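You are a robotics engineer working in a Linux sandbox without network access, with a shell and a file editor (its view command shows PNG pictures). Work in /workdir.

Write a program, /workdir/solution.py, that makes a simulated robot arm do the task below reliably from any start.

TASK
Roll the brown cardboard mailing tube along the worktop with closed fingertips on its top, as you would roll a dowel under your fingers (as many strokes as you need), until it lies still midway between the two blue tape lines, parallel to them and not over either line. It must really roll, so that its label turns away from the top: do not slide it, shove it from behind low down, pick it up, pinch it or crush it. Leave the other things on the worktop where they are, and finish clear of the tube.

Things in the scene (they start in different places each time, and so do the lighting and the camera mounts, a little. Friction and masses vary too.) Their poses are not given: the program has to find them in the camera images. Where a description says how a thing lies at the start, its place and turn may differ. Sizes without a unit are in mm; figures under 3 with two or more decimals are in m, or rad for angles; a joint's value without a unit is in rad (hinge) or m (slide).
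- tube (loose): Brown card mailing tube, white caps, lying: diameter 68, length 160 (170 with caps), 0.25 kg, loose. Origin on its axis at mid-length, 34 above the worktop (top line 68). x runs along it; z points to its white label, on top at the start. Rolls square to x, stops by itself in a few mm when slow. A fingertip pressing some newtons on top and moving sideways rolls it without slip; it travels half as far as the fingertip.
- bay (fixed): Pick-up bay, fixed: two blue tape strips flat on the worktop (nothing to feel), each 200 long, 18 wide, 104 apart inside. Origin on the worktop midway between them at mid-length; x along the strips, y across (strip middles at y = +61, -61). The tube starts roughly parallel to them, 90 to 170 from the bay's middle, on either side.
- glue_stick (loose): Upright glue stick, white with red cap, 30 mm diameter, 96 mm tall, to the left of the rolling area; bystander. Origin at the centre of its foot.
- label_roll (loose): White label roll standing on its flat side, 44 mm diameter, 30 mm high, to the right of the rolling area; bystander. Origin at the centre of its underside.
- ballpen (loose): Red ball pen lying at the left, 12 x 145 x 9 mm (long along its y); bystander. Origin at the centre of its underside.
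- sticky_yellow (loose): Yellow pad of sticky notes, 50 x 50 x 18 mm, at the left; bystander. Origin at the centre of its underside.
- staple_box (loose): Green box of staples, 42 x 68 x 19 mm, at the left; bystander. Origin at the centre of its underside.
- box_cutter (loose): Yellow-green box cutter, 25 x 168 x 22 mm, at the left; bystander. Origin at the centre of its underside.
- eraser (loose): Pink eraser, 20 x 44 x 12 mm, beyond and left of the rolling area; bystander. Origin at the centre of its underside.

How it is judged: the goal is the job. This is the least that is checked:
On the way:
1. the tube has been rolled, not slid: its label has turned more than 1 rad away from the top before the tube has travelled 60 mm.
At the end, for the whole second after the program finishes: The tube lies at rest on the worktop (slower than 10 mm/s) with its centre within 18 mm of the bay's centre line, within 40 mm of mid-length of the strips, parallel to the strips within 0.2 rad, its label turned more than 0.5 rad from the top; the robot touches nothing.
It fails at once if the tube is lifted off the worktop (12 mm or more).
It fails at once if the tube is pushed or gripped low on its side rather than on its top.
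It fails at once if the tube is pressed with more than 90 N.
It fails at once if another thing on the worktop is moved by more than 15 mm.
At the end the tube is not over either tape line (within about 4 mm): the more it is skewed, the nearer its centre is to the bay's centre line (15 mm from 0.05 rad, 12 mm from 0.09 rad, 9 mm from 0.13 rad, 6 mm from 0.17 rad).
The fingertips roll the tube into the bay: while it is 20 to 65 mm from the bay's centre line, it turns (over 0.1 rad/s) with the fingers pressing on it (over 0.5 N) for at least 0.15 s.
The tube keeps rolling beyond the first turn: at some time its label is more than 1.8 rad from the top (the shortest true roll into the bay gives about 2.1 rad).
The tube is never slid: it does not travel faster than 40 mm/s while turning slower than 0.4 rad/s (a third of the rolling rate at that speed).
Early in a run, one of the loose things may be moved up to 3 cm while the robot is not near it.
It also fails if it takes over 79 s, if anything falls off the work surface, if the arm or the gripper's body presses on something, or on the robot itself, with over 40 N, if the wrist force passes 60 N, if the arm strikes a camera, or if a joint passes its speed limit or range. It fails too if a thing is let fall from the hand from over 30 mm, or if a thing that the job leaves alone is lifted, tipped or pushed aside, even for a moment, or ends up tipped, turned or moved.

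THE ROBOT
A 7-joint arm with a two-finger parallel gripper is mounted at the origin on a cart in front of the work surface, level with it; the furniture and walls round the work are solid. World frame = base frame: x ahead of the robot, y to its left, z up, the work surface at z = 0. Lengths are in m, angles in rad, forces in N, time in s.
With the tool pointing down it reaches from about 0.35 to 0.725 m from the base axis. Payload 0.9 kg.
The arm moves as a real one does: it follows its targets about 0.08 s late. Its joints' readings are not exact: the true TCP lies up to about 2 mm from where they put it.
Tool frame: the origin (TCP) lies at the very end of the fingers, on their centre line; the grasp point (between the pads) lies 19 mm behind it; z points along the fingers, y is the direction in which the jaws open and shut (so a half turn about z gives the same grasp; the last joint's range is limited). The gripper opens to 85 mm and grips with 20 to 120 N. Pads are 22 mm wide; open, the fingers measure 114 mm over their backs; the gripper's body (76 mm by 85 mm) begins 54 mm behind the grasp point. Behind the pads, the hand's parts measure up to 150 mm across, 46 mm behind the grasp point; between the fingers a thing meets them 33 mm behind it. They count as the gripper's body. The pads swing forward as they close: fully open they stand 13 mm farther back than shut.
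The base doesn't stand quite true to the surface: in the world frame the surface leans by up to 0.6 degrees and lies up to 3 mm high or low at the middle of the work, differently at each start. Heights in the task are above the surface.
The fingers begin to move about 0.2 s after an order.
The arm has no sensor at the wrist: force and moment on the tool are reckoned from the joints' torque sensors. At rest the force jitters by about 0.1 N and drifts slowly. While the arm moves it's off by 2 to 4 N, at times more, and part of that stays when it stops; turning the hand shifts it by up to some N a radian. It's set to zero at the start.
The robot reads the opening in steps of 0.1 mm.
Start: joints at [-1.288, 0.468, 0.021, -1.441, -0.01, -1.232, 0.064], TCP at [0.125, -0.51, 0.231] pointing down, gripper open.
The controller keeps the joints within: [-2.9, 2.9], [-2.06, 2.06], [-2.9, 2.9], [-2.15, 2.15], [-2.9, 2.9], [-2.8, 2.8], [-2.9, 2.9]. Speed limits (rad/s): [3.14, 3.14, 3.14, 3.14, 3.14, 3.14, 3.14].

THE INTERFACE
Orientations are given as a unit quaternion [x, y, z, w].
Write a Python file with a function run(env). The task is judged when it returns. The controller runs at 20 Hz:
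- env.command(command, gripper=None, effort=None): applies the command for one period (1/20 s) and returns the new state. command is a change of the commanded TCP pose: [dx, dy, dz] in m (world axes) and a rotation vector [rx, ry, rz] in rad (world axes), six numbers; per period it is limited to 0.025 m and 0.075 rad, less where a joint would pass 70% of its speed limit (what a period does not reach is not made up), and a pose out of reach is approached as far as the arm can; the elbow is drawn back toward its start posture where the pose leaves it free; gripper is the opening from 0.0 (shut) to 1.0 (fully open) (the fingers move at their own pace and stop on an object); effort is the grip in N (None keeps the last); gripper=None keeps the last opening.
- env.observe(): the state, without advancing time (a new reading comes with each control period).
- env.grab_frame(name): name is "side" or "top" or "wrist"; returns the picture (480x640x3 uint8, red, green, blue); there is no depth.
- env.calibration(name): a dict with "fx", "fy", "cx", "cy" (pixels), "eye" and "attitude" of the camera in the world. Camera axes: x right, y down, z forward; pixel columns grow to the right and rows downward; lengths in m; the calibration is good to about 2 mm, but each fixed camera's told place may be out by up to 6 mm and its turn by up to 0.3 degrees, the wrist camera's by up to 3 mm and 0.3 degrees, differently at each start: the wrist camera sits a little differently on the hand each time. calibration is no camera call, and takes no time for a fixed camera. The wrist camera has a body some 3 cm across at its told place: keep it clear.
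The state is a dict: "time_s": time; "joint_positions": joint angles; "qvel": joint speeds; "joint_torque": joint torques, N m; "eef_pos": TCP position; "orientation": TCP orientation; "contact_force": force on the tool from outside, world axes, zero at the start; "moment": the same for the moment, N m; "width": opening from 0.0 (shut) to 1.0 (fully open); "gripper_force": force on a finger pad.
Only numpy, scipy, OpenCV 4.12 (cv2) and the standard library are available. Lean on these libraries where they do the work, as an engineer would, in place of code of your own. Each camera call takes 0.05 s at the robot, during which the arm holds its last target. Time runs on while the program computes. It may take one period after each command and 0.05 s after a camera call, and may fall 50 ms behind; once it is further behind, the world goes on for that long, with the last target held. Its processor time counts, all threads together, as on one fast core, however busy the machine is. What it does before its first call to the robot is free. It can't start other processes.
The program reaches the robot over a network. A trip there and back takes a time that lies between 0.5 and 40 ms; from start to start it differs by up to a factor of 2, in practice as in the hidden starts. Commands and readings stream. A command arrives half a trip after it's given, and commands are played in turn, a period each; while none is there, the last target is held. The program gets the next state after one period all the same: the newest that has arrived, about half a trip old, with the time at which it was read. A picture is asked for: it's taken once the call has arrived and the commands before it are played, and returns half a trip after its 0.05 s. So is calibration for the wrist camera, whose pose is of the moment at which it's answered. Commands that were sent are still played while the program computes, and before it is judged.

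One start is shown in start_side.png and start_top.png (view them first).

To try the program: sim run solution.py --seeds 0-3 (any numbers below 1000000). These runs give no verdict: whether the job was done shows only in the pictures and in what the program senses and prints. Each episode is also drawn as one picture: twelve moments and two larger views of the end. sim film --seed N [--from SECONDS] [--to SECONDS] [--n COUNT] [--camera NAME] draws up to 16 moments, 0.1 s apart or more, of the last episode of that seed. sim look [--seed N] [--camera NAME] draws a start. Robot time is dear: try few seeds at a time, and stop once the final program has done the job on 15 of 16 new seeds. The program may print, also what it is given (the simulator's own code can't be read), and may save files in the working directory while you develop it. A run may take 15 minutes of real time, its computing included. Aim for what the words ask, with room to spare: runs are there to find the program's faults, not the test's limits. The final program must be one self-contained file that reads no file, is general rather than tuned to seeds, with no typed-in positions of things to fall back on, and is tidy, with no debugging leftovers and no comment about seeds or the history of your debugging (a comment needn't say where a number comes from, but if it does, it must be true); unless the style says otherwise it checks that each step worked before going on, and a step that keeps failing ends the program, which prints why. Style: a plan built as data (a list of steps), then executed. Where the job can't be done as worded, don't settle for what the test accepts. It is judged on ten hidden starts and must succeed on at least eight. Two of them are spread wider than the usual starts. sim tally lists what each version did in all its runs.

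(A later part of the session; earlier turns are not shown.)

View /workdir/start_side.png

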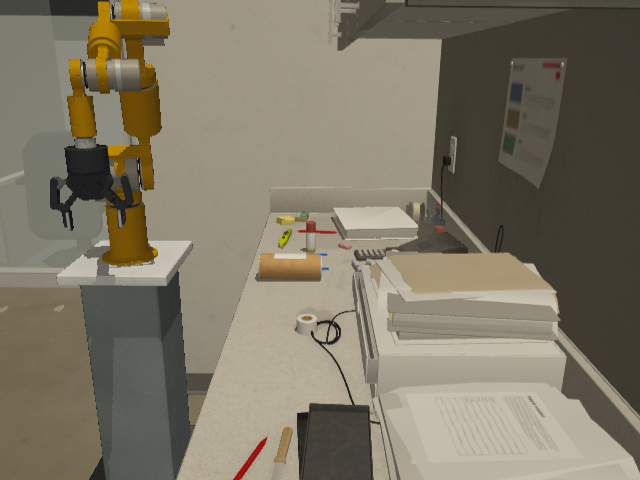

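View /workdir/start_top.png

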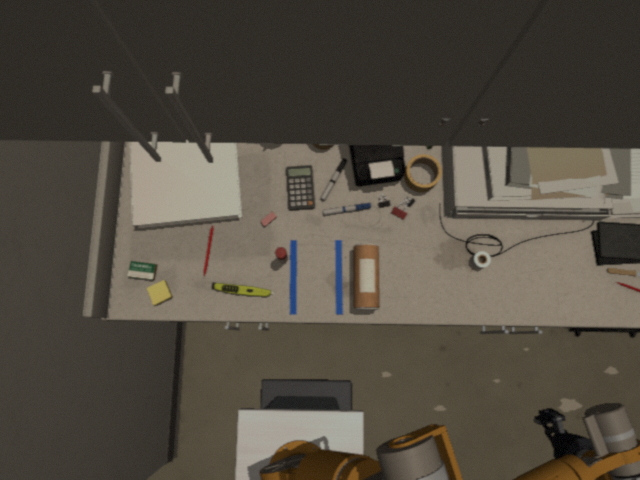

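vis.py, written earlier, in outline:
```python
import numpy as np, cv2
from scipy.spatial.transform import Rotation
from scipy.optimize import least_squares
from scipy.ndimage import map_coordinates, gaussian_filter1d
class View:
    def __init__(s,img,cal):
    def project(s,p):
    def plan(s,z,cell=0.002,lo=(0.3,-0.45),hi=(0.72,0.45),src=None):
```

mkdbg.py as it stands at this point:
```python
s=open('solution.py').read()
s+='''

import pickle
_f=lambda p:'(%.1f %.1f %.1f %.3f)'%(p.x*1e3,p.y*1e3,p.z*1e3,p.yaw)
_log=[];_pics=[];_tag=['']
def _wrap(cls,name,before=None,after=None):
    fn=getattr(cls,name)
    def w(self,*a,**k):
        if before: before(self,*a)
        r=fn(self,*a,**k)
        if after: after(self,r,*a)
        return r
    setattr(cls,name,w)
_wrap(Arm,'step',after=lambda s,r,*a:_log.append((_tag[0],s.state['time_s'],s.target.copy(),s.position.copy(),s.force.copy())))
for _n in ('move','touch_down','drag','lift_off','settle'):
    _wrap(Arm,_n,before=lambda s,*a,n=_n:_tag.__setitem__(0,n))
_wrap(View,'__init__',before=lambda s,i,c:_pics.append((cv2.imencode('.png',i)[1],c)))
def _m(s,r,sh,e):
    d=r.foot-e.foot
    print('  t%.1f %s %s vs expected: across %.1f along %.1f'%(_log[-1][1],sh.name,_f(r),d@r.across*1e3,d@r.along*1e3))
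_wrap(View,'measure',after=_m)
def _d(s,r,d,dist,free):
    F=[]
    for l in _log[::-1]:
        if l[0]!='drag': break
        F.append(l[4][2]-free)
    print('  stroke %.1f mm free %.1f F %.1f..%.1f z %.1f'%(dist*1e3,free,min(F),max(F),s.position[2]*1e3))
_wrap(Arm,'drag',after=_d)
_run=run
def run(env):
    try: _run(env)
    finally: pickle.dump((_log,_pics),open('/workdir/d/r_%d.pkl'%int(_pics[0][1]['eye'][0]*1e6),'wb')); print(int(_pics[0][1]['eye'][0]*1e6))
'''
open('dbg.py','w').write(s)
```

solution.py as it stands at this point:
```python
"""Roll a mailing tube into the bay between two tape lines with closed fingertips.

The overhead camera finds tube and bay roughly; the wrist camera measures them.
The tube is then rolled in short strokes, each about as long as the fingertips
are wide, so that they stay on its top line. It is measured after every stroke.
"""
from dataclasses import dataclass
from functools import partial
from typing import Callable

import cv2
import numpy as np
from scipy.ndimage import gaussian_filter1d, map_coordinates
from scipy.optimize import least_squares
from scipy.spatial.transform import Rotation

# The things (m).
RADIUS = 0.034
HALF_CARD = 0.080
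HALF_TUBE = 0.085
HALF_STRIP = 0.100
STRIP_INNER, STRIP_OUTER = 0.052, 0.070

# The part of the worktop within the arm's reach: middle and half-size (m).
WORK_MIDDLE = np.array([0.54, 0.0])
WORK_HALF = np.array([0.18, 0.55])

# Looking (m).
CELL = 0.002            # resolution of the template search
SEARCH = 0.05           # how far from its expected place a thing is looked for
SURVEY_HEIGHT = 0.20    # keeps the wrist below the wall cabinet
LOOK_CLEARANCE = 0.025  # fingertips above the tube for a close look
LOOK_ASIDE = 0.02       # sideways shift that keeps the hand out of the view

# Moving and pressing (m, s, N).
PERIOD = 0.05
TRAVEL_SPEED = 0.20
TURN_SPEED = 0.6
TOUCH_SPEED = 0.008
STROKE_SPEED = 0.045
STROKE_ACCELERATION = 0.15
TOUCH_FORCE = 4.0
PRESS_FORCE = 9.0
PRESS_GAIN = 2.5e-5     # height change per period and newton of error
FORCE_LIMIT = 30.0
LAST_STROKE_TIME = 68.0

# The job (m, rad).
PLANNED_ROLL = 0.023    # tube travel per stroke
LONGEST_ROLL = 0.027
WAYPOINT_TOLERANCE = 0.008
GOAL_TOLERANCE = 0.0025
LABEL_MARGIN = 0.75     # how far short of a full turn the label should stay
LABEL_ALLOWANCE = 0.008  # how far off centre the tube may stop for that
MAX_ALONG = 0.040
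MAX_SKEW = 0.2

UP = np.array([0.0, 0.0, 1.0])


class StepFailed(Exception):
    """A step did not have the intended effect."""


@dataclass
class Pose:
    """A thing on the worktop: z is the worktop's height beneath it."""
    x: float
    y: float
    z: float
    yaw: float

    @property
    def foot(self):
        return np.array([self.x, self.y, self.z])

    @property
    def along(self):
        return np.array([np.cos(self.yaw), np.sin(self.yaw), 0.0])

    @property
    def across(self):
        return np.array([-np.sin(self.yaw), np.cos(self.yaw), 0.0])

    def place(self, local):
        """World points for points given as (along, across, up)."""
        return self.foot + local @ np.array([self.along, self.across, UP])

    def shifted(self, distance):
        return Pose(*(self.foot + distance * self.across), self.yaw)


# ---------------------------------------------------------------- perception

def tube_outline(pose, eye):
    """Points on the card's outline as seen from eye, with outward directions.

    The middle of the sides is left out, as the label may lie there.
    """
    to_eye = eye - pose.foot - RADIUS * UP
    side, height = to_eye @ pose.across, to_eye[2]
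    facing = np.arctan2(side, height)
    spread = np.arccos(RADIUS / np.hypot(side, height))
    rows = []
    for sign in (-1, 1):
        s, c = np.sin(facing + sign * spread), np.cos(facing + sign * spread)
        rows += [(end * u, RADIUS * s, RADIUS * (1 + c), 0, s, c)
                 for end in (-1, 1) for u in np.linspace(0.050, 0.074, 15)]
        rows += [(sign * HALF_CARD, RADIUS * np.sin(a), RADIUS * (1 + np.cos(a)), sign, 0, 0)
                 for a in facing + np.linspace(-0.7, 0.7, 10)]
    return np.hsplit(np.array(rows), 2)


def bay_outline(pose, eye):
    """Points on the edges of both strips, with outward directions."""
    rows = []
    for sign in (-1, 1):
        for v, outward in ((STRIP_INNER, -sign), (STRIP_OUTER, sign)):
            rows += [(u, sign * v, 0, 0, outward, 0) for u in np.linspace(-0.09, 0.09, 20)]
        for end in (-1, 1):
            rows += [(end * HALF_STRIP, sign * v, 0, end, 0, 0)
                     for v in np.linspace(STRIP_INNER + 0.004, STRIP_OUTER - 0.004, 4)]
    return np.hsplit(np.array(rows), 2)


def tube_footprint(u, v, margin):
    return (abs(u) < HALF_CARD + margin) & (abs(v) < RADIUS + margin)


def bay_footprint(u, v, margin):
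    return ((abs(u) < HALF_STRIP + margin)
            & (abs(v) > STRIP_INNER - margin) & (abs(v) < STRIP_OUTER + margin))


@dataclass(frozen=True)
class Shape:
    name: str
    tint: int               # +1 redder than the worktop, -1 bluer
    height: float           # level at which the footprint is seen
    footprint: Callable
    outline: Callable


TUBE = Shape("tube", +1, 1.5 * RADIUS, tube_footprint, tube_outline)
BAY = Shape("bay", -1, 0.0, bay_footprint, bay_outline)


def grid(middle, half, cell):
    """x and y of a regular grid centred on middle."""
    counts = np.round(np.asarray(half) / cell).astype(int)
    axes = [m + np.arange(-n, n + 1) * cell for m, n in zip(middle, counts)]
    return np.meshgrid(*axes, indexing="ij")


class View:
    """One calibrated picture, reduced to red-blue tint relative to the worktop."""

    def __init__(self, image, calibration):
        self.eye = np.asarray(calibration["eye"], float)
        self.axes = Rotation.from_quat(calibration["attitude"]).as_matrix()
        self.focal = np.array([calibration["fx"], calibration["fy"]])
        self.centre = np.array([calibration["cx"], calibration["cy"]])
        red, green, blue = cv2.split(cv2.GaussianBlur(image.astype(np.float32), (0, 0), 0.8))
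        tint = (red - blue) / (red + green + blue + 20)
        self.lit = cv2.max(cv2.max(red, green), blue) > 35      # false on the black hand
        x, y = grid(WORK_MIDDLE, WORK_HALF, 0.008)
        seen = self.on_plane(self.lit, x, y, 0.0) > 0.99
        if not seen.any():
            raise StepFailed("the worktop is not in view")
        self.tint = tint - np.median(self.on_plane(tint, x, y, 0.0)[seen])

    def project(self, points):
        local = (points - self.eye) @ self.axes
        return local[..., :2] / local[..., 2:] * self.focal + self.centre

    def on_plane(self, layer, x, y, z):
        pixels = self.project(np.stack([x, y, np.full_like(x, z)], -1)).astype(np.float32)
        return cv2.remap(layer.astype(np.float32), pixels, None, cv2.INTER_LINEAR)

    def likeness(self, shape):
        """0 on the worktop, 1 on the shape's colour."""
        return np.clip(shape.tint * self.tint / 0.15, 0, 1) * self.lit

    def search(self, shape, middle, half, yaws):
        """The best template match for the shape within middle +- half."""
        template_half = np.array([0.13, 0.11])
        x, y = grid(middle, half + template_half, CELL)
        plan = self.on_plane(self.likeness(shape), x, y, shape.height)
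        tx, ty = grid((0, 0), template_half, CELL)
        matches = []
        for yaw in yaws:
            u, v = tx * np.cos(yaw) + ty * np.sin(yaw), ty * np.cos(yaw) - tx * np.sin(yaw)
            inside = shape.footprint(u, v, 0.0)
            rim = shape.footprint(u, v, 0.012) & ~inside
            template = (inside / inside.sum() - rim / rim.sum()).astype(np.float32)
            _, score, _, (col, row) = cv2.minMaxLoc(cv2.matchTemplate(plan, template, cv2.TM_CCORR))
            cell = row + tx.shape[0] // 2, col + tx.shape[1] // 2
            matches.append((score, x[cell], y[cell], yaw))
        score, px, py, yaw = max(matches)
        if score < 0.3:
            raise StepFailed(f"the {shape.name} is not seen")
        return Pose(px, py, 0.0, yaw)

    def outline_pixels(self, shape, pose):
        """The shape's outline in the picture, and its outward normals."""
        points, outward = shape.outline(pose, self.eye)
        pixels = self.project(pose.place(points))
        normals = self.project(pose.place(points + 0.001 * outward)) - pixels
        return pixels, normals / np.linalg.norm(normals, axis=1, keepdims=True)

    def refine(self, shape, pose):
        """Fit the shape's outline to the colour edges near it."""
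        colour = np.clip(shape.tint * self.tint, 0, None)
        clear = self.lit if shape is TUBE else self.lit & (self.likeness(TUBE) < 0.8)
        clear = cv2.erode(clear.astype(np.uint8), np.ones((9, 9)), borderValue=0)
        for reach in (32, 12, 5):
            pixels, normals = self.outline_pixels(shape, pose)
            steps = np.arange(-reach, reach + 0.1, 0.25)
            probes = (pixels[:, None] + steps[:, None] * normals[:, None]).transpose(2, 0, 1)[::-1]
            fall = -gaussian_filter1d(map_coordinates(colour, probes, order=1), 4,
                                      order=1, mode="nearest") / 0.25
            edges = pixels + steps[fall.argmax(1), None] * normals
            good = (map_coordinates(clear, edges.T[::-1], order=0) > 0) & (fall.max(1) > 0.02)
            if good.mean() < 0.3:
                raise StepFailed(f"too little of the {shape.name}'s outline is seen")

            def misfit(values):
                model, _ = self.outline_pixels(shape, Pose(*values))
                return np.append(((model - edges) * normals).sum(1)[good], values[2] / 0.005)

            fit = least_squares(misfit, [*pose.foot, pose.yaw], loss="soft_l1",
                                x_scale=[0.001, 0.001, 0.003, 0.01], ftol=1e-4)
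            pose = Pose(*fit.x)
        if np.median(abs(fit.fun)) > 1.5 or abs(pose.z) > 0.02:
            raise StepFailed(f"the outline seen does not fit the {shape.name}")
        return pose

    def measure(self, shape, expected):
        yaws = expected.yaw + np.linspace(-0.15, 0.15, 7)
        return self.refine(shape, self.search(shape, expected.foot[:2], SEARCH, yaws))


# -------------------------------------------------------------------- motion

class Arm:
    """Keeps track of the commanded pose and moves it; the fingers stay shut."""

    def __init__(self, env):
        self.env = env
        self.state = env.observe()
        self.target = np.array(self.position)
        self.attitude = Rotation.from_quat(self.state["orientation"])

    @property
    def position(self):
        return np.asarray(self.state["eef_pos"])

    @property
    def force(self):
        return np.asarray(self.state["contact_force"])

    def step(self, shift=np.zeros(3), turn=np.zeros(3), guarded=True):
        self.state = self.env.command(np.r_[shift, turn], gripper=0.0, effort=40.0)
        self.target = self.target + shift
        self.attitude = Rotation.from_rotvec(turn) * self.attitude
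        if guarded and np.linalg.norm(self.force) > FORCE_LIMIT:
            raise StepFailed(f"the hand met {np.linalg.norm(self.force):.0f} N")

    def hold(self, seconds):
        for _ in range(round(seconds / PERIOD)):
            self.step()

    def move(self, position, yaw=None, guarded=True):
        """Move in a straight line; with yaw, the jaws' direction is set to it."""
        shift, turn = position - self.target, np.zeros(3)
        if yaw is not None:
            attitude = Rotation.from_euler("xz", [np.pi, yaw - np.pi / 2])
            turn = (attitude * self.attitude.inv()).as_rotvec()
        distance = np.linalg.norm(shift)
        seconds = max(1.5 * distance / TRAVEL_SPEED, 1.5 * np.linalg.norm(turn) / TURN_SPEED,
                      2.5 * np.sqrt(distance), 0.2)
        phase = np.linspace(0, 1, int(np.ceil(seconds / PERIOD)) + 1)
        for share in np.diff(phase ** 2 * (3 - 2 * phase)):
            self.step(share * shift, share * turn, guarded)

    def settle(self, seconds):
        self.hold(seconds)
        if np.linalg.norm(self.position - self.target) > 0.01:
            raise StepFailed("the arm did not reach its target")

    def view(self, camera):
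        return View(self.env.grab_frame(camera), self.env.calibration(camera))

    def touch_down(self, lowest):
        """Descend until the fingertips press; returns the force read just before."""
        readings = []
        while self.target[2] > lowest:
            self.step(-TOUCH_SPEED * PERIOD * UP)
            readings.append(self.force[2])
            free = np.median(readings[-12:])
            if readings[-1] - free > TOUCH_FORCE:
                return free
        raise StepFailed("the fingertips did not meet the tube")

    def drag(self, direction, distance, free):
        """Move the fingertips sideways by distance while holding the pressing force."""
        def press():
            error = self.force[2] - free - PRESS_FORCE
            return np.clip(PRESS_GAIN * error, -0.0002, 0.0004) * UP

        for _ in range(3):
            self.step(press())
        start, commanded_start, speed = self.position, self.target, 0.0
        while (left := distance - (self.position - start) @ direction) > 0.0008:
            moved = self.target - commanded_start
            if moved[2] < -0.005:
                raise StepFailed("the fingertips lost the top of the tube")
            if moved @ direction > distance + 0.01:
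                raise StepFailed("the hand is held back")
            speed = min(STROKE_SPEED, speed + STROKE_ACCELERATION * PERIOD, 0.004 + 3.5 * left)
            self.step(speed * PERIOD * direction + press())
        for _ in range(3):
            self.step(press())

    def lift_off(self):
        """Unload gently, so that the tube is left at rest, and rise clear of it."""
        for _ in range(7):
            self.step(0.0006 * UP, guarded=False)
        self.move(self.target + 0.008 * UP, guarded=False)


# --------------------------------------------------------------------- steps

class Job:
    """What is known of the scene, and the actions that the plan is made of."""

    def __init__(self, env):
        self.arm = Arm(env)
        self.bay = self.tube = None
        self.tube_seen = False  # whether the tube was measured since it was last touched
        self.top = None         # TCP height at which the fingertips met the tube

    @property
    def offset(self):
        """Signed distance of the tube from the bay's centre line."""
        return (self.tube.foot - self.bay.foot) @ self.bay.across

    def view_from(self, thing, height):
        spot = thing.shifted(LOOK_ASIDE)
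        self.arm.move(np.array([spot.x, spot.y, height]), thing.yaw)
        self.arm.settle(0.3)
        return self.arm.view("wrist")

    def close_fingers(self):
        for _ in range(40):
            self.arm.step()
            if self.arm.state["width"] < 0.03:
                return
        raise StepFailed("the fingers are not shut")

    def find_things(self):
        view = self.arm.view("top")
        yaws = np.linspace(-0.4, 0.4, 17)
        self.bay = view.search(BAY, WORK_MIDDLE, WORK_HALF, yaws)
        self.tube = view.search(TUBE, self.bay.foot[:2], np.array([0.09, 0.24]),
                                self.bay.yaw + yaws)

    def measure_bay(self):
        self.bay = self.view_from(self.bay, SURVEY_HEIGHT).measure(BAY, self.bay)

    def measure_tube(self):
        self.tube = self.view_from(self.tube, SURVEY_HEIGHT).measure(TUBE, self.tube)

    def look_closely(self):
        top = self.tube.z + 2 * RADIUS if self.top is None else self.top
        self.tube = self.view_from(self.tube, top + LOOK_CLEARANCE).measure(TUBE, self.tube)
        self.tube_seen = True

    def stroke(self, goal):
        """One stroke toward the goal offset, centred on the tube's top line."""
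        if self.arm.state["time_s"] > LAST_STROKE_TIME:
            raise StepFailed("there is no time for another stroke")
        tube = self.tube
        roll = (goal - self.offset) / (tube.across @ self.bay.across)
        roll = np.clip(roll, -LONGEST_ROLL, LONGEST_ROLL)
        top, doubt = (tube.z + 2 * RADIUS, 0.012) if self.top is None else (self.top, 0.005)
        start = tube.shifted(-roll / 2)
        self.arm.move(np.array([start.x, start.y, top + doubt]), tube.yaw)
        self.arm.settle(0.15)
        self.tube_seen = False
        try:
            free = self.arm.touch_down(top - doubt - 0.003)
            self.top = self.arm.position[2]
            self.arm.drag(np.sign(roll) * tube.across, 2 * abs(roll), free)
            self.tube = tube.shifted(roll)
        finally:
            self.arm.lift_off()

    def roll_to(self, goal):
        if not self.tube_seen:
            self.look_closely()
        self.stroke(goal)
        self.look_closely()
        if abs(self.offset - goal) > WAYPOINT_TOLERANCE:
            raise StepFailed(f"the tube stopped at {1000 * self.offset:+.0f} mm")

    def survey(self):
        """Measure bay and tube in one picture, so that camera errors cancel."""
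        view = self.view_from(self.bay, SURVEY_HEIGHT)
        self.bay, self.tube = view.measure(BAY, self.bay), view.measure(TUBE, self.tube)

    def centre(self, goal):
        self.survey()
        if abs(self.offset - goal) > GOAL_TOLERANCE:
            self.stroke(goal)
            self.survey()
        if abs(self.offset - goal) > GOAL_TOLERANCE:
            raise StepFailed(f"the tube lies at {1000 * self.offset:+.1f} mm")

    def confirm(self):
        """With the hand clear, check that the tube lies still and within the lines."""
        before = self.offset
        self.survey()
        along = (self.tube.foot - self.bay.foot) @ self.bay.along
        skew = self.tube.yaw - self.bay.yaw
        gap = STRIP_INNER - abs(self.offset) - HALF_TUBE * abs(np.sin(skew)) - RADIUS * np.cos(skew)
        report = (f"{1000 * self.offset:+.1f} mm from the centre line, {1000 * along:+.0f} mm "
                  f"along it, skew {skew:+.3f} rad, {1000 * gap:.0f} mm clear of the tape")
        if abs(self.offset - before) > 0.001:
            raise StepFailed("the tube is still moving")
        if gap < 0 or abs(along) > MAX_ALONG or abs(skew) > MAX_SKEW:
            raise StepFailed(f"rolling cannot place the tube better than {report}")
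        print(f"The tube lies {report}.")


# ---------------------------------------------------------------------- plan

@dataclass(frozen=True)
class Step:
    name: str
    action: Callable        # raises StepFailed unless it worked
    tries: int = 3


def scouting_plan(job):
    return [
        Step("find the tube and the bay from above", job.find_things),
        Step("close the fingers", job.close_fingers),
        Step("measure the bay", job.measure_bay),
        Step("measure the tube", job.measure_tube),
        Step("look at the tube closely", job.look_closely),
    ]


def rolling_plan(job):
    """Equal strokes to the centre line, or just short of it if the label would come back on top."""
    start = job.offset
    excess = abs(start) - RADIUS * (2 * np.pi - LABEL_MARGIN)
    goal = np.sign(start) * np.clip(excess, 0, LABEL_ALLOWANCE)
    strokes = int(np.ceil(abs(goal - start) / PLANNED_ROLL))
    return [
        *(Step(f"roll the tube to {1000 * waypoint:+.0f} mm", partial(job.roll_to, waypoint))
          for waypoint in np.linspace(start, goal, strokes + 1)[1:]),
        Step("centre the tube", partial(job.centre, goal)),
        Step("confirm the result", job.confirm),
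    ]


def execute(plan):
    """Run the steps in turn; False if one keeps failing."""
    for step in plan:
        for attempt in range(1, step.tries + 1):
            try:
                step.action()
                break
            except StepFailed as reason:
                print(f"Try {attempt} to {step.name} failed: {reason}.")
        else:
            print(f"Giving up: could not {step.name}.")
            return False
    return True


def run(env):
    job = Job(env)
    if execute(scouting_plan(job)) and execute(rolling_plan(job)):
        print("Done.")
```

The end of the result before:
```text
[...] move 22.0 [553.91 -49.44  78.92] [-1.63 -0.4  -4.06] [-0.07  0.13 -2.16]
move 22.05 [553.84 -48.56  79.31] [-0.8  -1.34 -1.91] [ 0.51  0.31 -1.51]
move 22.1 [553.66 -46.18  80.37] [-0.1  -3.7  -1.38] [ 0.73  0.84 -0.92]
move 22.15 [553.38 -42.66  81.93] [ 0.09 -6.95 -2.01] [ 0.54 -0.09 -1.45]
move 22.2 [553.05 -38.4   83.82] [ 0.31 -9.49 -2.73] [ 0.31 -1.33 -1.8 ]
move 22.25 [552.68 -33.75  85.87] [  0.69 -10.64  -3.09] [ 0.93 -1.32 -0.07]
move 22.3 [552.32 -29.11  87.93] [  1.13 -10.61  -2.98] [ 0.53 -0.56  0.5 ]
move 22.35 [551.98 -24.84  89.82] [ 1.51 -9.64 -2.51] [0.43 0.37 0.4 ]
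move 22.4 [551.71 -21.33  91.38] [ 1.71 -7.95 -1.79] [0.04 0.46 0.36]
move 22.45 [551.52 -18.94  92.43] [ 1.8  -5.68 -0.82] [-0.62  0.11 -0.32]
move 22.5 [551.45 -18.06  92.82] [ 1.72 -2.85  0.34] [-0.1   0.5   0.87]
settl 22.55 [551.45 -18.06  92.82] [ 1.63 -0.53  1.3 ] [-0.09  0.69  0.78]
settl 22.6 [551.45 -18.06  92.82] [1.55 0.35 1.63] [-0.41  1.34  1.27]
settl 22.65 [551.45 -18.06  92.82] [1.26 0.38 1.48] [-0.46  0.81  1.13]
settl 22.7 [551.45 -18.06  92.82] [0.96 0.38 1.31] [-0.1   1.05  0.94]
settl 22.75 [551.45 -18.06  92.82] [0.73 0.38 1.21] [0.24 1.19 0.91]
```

```bash
cd /workdir; python3 - <<'E'
import pickle,numpy as np
log,pics=pickle.load(open('d/e1.pkl','rb'))
L=[l for l in log if l[1]>3.6]
q=np.array([l[7] for l in L]);p=np.array([l[3] for l in L])
L=log;q=np.array([l[7] for l in L]);p=np.array([l[3] for l in L])
a=q[:,1];b=a-q[:,3];c=b-q[:,5]
r=p[:,0]*np.cos(q[:,0])+p[:,1]*np.sin(q[:,0])
S,C=np.sin,np.cos;o=np.ones_like(a)
A=np.vstack([np.c_[0*o,S(a),S(b),S(c)],np.c_[o,C(a),C(b),C(c)]])
x,res,*_=np.linalg.lstsq(A,np.r_[r,p[:,2]],rcond=None);print(x,np.sqrt(res/len(A)))
E
```

```text
[0.39517803 0.43538527 0.34843678 0.43544366] [0.00135977]
```

```bash
cd /workdir; python3 - <<'E'
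from vis import *
import pickle
log,pics=pickle.load(open('d/e1.pkl','rb'))
v=View(*pics[4][:2])
for u,w,y in ((296,119,-.184),(122,156,0),(290,237,-.184)):
    b=v.rot@np.r_[(np.array([u,w])-v.c)/v.f,1]; print(v.eye+b*(y-v.eye[1])/b[1])
E
```

```text
[ 0.51268092 -0.184       0.38286155]
[0.02971664 0.         0.24392352]
[ 0.50365329 -0.184       0.08117966]
```

```bash
cd /workdir; python3 - <<'E'
s=open('/workdir/solution.py').read()
def rep(a,b):
    global s
    assert s.count(a)==1,a
    s=s.replace(a,b)
rep('''        """Unload gently, so that the tube is left at rest, and rise clear of it."""
        for _ in range(7):
            self.step(0.0006 * UP, guarded=False)
        self.move(self.target + 0.008 * UP, guarded=False)
''','''        """Unload gently, so that the tube is left at rest, and rise clear of it.

        The arm first pivots about its shoulder alone: in a straight lift the wrist
        moves before the shoulder overcomes its friction, and scuffs the tube.
        """
        lever = self.target - SHOULDER
        axis = np.cross(lever, UP)
        turn = 0.0006 * axis / (axis @ axis)
        for _ in range(9):
            self.step(np.cross(turn, lever), turn, guarded=False)
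        self.move(self.target + 0.007 * UP, guarded=False)
''')
rep("UP = np.array([0.0, 0.0, 1.0])\n","UP = np.array([0.0, 0.0, 1.0])\nSHOULDER = np.array([0.0, 0.0, 0.26])\n")
rep("STROKE_ACCELERATION = 0.15","STROKE_ACCELERATION = 0.06")
rep("PRESS_FORCE = 9.0","PRESS_FORCE = 8.0")
rep("PRESS_GAIN = 2.5e-5","PRESS_GAIN = 3.5e-5")
rep("FORCE_LIMIT = 30.0","FORCE_LIMIT = 36.0")
rep("-0.0002, 0.0004)","-0.0002, 0.0006)")
rep("        self.tube_seen = False\n        try","        self.tube_seen, self.top = False, None\n        try")
rep("            self.top = self.arm.position[2]\n","            top = self.arm.position[2]\n")
rep("            self.tube = tube.shifted(roll)\n","            self.tube, self.top = tube.shifted(roll), top\n")
open('/workdir/solution.py','w').write(s)
E
python3 mkdbg.py; sim run dbg.py --seeds 1-4
```

```text
seed 1: ran (41.31 s, 0.43 s of it while the program computed)
  peaks (forces smoothed over 0.04 s; joint_speed as a share of its limit): {'wrist_N': 19.74, 'joint_speed': 0.15}
  printed:
      t5.8 bay (556.8 -106.0 1.9 0.089) vs expected: across -6.6 along 6.3
      t7.2 tube (548.8 30.1 -0.5 0.079) vs expected: across -6.2 along 4.3
      t8.5 tube (548.0 29.9 0.2 0.079) vs expected: across -0.2 along -0.8
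      stroke 45.4 mm free 1.5 F 2.6..17.3 z 68.1
      t14.2 tube (549.9 6.7 0.1 0.079) vs expected: across -0.6 along 0.0
      stroke 44.2 mm free 0.7 F 3.4..16.7 z 68.1
      t19.0 tube (551.6 -15.8 0.2 0.079) vs expected: across -0.4 along -0.0
      stroke 44.5 mm free -0.1 F 5.4..12.9 z 68.1
      t23.8 tube (553.5 -38.9 0.3 0.079) vs expected: across -1.0 along 0.0
      stroke 43.4 mm free 1.0 F 6.4..12.6 z 68.2
      t28.5 tube (555.1 -61.3 0.1 0.079) vs expected: across -0.7 along -0.1
      stroke 44.0 mm free 0.8 F 6.5..11.9 z 68.2
      t33.2 tube (556.9 -83.7 0.2 0.078) vs expected: across -0.5 along 0.0
      stroke 44.4 mm free 1.2 F 5.7..12.0 z 68.2
      t37.9 tube (558.6 -106.2 0.2 0.079) vs expected: across -0.3 along -0.0
      t39.2 bay (556.9 -106.2 2.1 0.089) vs expected: across -0.2 along 0.1
      t39.2 tube (559.0 -106.1 -1.0 0.079) vs expected: across 0.0 along 0.4
      t39.8 bay (556.9 -106.1 2.0 0.089) vs expected: across 0.0 along -0.0
      t39.8 tube (559.0 -106.1 -1.1 0.079) vs expected: across 0.0 along -0.0
    The tube lies -0.1 mm from the centre line, +2 mm along it, skew -0.010 rad, 17 mm clear of the tape.
    Done.
    333230
seed 2: ran (35.38 s, 0.27 s of it while the program computed)
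  peaks (forces smoothed over 0.04 s; joint_speed as a share of its limit): {'wrist_N': 23.36, 'joint_speed': 0.18}
  printed:
      t5.6 bay (507.9 -107.2 -0.3 -0.086) vs expected: across 0.2 along -6.1
      t6.9 tube (500.0 -219.0 -3.9 -0.129) vs expected: across -2.0 along -7.8
      t8.1 tube (500.1 -219.1 -3.1 -0.130) vs expected: across -0.1 along 0.1
      stroke 44.9 mm free 0.2 F 6.2..19.2 z 65.7
      t13.5 tube (503.0 -196.8 -2.6 -0.131) vs expected: across 0.0 along -0.0
      stroke 44.8 mm free 0.0 F 5.4..22.8 z 65.8
      t18.2 tube (506.0 -174.0 -2.5 -0.130) vs expected: across 0.6 along -0.0
      stroke 43.8 mm free 0.2 F 5.7..22.0 z 65.9
      t22.8 tube (508.8 -151.9 -2.4 -0.130) vs expected: across 0.4 along -0.0
      stroke 44.0 mm free 2.8 F 5.2..21.4 z 66.0
      t27.4 tube (511.7 -129.6 -2.3 -0.130) vs expected: across 0.4 along -0.0
      stroke 44.0 mm free 0.3 F 4.6..22.3 z 66.3
      t32.0 tube (514.6 -107.5 -2.2 -0.130) vs expected: across 0.3 along -0.0
      t33.3 bay (507.9 -107.5 -0.2 -0.086) vs expected: across -0.3 along 0.0
      t33.3 tube (514.4 -107.5 -3.1 -0.131) vs expected: across -0.1 along -0.2
      t33.9 bay (507.9 -107.4 -0.2 -0.086) vs expected: across 0.1 along -0.0
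      t33.9 tube (514.4 -107.4 -3.0 -0.130) vs expected: across 0.1 along -0.0
    The tube lies +0.6 mm from the centre line, +6 mm along it, skew -0.045 rad, 14 mm clear of the tape.
    Done.
    306041
seed 3: ran (40.12 s, 0.48 s of it while the program computed)
  peaks (forces smoothed over 0.04 s; joint_speed as a share of its limit): {'wrist_N': 12.85, 'joint_speed': 0.15}
  printed:
      t4.5 bay (492.1 -316.3 -1.7 0.016) vs expected: across 3.7 along 0.2
      t5.9 tube (495.7 -180.9 -3.9 -0.018) vs expected: across 1.1 along -0.3
      t7.2 tube (495.5 -180.9 -3.2 -0.017) vs expected: across -0.1 along -0.2
      stroke 45.1 mm free -2.1 F 5.5..12.9 z 64.1
      t12.9 tube (495.0 -203.8 -3.3 -0.017) vs expected: across -0.3 along -0.1
      stroke 44.5 mm free -1.5 F 5.5..11.9 z 64.0
      t17.7 tube (494.5 -226.4 -3.3 -0.017) vs expected: across -0.4 along -0.1
      stroke 44.4 mm free -0.9 F 5.9..11.8 z 64.0
      t22.5 tube (494.1 -249.3 -3.2 -0.017) vs expected: across -0.7 along -0.1
      stroke 43.8 mm free -1.6 F 5.6..12.1 z 63.9
      t27.2 tube (493.6 -271.8 -3.4 -0.017) vs expected: across -0.7 along -0.1
      stroke 43.8 mm free -1.9 F 5.0..11.4 z 63.9
      t32.0 tube (493.2 -294.3 -3.5 -0.017) vs expected: across -0.5 along -0.1
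      stroke 44.1 mm free -0.8 F 5.9..11.1 z 63.8
      t36.8 tube (492.7 -316.5 -3.5 -0.016) vs expected: across -0.2 along -0.1
      t38.0 bay (492.0 -316.5 -1.7 0.016) vs expected: across -0.1 along -0.2
      t38.0 tube (492.8 -316.4 -4.6 -0.018) vs expected: across 0.1 along 0.2
      t38.7 bay (492.0 -316.4 -1.7 0.016) vs expected: across 0.1 along 0.0
      t38.7 tube (492.9 -316.4 -4.7 -0.018) vs expected: across 0.1 along 0.0
    The tube lies +0.0 mm from the centre line, +1 mm along it, skew -0.033 rad, 15 mm clear of the tape.
    Done.
    310227
seed 4: ran (43.71 s, 0.34 s of it while the program computed)
  peaks (forces smoothed over 0.04 s; joint_speed as a share of its limit): {'wrist_N': 24.37, 'joint_speed': 0.18}
  printed:
      t5.0 bay (493.0 -191.0 2.7 -0.084) vs expected: across -2.4 along 7.2
      t6.5 tube (482.8 -330.3 -0.0 -0.117) vs expected: across -5.7 along 5.5
      t7.7 tube (482.5 -330.4 1.1 -0.118) vs expected: across -0.2 along -0.3
      stroke 40.0 mm free 2.4 F 6.7..20.6 z 72.0
      t12.8 tube (484.9 -310.3 0.9 -0.115) vs expected: across 0.3 along 0.0
      stroke 39.4 mm free 0.9 F 5.4..20.5 z 72.1
      t17.4 tube (487.3 -290.1 1.0 -0.117) vs expected: across 0.6 along 0.1
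      stroke 38.7 mm free 0.7 F 6.3..21.2 z 72.0
      t21.9 tube (489.6 -270.5 0.9 -0.117) vs expected: across 0.4 along 0.0
      stroke 39.2 mm free 1.8 F 6.5..20.6 z 71.9
      t26.5 tube (492.1 -250.5 0.9 -0.116) vs expected: across 0.6 along 0.1
      stroke 38.8 mm free 3.1 F 5.9..21.0 z 71.8
      t31.2 tube (494.5 -230.5 0.8 -0.118) vs expected: across 0.7 along 0.1
      stroke 38.5 mm free -1.0 F 7.6..21.7 z 71.9
      t35.7 tube (496.8 -211.0 0.7 -0.116) vs expected: across 0.4 along 0.0
      stroke 39.1 mm free 0.5 F 5.5..21.0 z 71.7
      t40.4 tube (499.2 -191.2 0.7 -0.116) vs expected: across 0.3 along 0.1
      t41.6 bay (493.0 -191.1 2.7 -0.083) vs expected: across -0.1 along 0.1
      t41.6 tube (499.5 -191.0 -0.5 -0.116) vs expected: across 0.2 along 0.3
      t42.2 bay (492.9 -191.0 2.6 -0.084) vs expected: across 0.1 along -0.2
      t42.2 tube (499.4 -190.9 -0.5 -0.116) vs expected: across 0.1 along -0.1
    The tube lies +0.6 mm from the centre line, +6 mm along it, skew -0.033 rad, 15 mm clear of the tape.
    Done.
    332191
seed 1 drawn, picture: /workdir/pics/film_13_1.png
seed 2 drawn, picture: /workdir/pics/film_13_2.png
seed 3 drawn, picture: /workdir/pics/film_13_3.png
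seed 4 drawn, picture: /workdir/pics/film_13_4.png
4 run
```

```bash
cd /workdir; cat > t5.py <<'E'
from solution import *
import pickle,glob,collections
rng=np.random.default_rng(0)
yaws=np.linspace(-.4,.4,17)
def top(v):
    b=v.search(BAY,WORK_MIDDLE,WORK_HALF,yaws); return b,v.search(TUBE,b.foot[:2],np.array([.09,.24]),b.yaw+yaws)
conds={'same':(1,1,1),'x0.6':(.6,)*3,'x0.4':(.4,)*3,'x1.4':(1.4,)*3,'warm':(1.15,1,.75),'cool':(.8,1,1.25)}
res=collections.defaultdict(list)
for fn in sorted(glob.glob('d/r_*.pkl')):
    log,pics=pickle.load(open(fn,'rb')); pics=[(cv2.imdecode(i,1),c) for i,c in pics]
    b,t=top(View(*pics[0])); jobs=[]
    b=View(*pics[1]).measure(BAY,b); jobs.append((1,BAY,b))
    for k in range(2,len(pics)):
        t=View(*pics[k]).measure(TUBE,t); jobs.append((k,TUBE,t))
    jobs.append((k,BAY,View(*pics[k]).measure(BAY,b)))
    print(fn,np.percentile(pics[3][0].max(2),[5,15,25,30,35,60,90]))
    b0,t0=top(View(*pics[0]))
    for n,g in conds.items():
        mod=lambda k:View(np.clip(pics[k][0]*np.array(g)+rng.normal(0,1.5,pics[k][0].shape),0,255).astype(np.uint8),pics[k][1])
        try:
            b1,t1=top(mod(0)); res[n,'top'].append(max(np.linalg.norm(b1.foot-b0.foot),np.linalg.norm(t1.foot-t0.foot)))
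        except StepFailed as e: res[n,'top'].append(np.nan)
        for k,sh,p in jobs:
            e=Pose(p.x+rng.uniform(-.035,.035),p.y+rng.uniform(-.035,.035),0,p.yaw+rng.uniform(-.1,.1))
            try: res[n,sh.name].append(np.linalg.norm((mod(k).measure(sh,e).foot-p.foot)[:2]))
            except StepFailed as x: res[n,sh.name].append(np.nan)
for k,v in res.items(): print(k,len(v),'fail',np.isnan(v).sum(),'max mm %.1f'%(1e3*np.nanmax(v+[0])))
E
python3 t5.py
```

```text
d/r_306041.pkl [ 12.  50.  82.  85.  87. 155. 167.]
d/r_310227.pkl [ 17.  24.  80.  97. 104. 169. 183.]
d/r_322624.pkl [ 16.  34.  77.  80.  83. 143. 153.]
d/r_332191.pkl [ 14.  23.  86. 102. 115. 157. 172.]
d/r_333230.pkl [ 14.  27.  90. 119. 126. 138. 155.]
('same', 'top') 5 fail 0 max mm 0.0
('same', 'bay') 10 fail 0 max mm 0.0
('same', 'tube') 49 fail 0 max mm 0.0
('x0.6', 'top') 5 fail 0 max mm 2.0
('x0.6', 'bay') 10 fail 0 max mm 0.2
('x0.6', 'tube') 49 fail 0 max mm 0.3
('x0.4', 'top') 5 fail 0 max mm 6.0
('x0.4', 'bay') 10 fail 0 max mm 0.2
('x0.4', 'tube') 49 fail 10 max mm 2.1
('x1.4', 'top') 5 fail 0 max mm 0.0
('x1.4', 'bay') 10 fail 0 max mm 0.0
('x1.4', 'tube') 49 fail 0 max mm 0.0
('warm', 'top') 5 fail 0 max mm 2.0
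('warm', 'bay') 10 fail 0 max mm 0.0
('warm', 'tube') 49 fail 0 max mm 0.0
('cool', 'top') 5 fail 0 max mm 0.0
('cool', 'bay') 10 fail 0 max mm 0.0
('cool', 'tube') 49 fail 0 max mm 0.0
```

```bash
cd /workdir; python3 - <<'E'
s=open('/workdir/solution.py').read()
def rep(a,b):
    global s
    assert s.count(a)==1,a
    s=s.replace(a,b)
rep('''        red, green, blue = cv2.split(cv2.GaussianBlur(image.astype(np.float32), (0, 0), 0.8))
        tint = (red - blue) / (red + green + blue + 20)
        self.lit = cv2.max(cv2.max(red, green), blue) > 35      # false on the black hand
''','''        red, green, blue = cv2.split(cv2.GaussianBlur(image.astype(np.float32), (0, 0), 0.8))
        brightness = cv2.max(cv2.max(red, green), blue)
        exposure = np.percentile(brightness[::8, ::8], 90) + 1
        tint = (red - blue) / (red + green + blue + 0.12 * exposure)
        self.lit = brightness > 0.2 * exposure      # false on the black hand
''')
rep("PRESS_FORCE = 8.0","PRESS_FORCE = 8.5")
open('/workdir/solution.py','w').write(s)
E
python3 t5.py | tail -18; sim run solution.py --seeds 100-107
```

```text
('same', 'top') 5 fail 0 max mm 0.0
('same', 'bay') 10 fail 0 max mm 0.0
('same', 'tube') 49 fail 0 max mm 0.0
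('x0.6', 'top') 5 fail 0 max mm 2.0
('x0.6', 'bay') 10 fail 0 max mm 0.0
('x0.6', 'tube') 49 fail 0 max mm 0.0
('x0.4', 'top') 5 fail 0 max mm 0.0
('x0.4', 'bay') 10 fail 0 max mm 0.0
('x0.4', 'tube') 49 fail 0 max mm 0.1
('x1.4', 'top') 5 fail 0 max mm 0.0
('x1.4', 'bay') 10 fail 0 max mm 0.0
('x1.4', 'tube') 49 fail 0 max mm 0.0
('warm', 'top') 5 fail 0 max mm 2.0
('warm', 'bay') 10 fail 0 max mm 0.0
('warm', 'tube') 49 fail 0 max mm 0.0
('cool', 'top') 5 fail 0 max mm 0.0
('cool', 'bay') 10 fail 0 max mm 0.0
('cool', 'tube') 49 fail 0 max mm 0.0
seed 100: ran (39.37 s, 0.18 s of it while the program computed)
  peaks (forces smoothed over 0.04 s; joint_speed as a share of its limit): {'wrist_N': 23.95, 'joint_speed': 0.18}
  printed:
    The tube lies +0.6 mm from the centre line, +3 mm along it, skew +0.041 rad, 14 mm clear of the tape.
    Done.
seed 101: ran (34.75 s, 0.19 s of it while the program computed)
  peaks (forces smoothed over 0.04 s; joint_speed as a share of its limit): {'wrist_N': 13.38, 'joint_speed': 0.16}
  printed:
    The tube lies -0.1 mm from the centre line, -3 mm along it, skew -0.026 rad, 16 mm clear of the tape.
    Done.
seed 102: ran (39.99 s, 0.18 s of it while the program computed)
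  peaks (forces smoothed over 0.04 s; joint_speed as a share of its limit): {'wrist_N': 13.28, 'joint_speed': 0.16}
  printed:
    The tube lies -1.0 mm from the centre line, +7 mm along it, skew +0.004 rad, 17 mm clear of the tape.
    Done.
seed 103: ran (49.04 s, 0.18 s of it while the program computed)
  peaks (forces smoothed over 0.04 s; joint_speed as a share of its limit): {'wrist_N': 13.38, 'joint_speed': 0.16}
  printed:
    The tube lies -0.2 mm from the centre line, -4 mm along it, skew +0.016 rad, 16 mm clear of the tape.
    Done.
seed 104: ran (44.78 s, 0.18 s of it while the program computed)
  peaks (forces smoothed over 0.04 s; joint_speed as a share of its limit): {'wrist_N': 13.49, 'joint_speed': 0.16}
  printed:
    The tube lies -0.4 mm from the centre line, +7 mm along it, skew +0.023 rad, 16 mm clear of the tape.
    Done.
seed 105: ran (45.15 s, 0.23 s of it while the program computed)
  peaks (forces smoothed over 0.04 s; joint_speed as a share of its limit): {'wrist_N': 23.41, 'joint_speed': 0.17}
  printed:
    /workdir/solution.py:104: RuntimeWarning: invalid value encountered in arccos
      spread = np.arccos(RADIUS / np.hypot(side, height))
    The tube lies +0.4 mm from the centre line, -2 mm along it, skew +0.004 rad, 17 mm clear of the tape.
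    Done.
seed 106: ran (34.2 s, 0.19 s of it while the program computed)
  peaks (forces smoothed over 0.04 s; joint_speed as a share of its limit): {'wrist_N': 13.72, 'joint_speed': 0.16}
  printed:
    The tube lies -0.4 mm from the centre line, -1 mm along it, skew -0.011 rad, 17 mm clear of the tape.
    Done.
seed 107: ran (34.42 s, 0.18 s of it while the program computed)
  peaks (forces smoothed over 0.04 s; joint_speed as a share of its limit): {'wrist_N': 23.31, 'joint_speed': 0.15}
  printed:
    The tube lies +0.2 mm from the centre line, -8 mm along it, skew +0.004 rad, 17 mm clear of the tape.
    Done.
seed 100 drawn, picture: /workdir/pics/film_21_100.png
seed 101 drawn, picture: /workdir/pics/film_21_101.png
seed 102 drawn, picture: /workdir/pics/film_21_102.png
seed 103 drawn, picture: /workdir/pics/film_21_103.png
seed 104 drawn, picture: /workdir/pics/film_21_104.png
seed 105 drawn, picture: /workdir/pics/film_21_105.png
seed 106 drawn, picture: /workdir/pics/film_21_106.png
seed 107 drawn, picture: /workdir/pics/film_21_107.png
8 run
```

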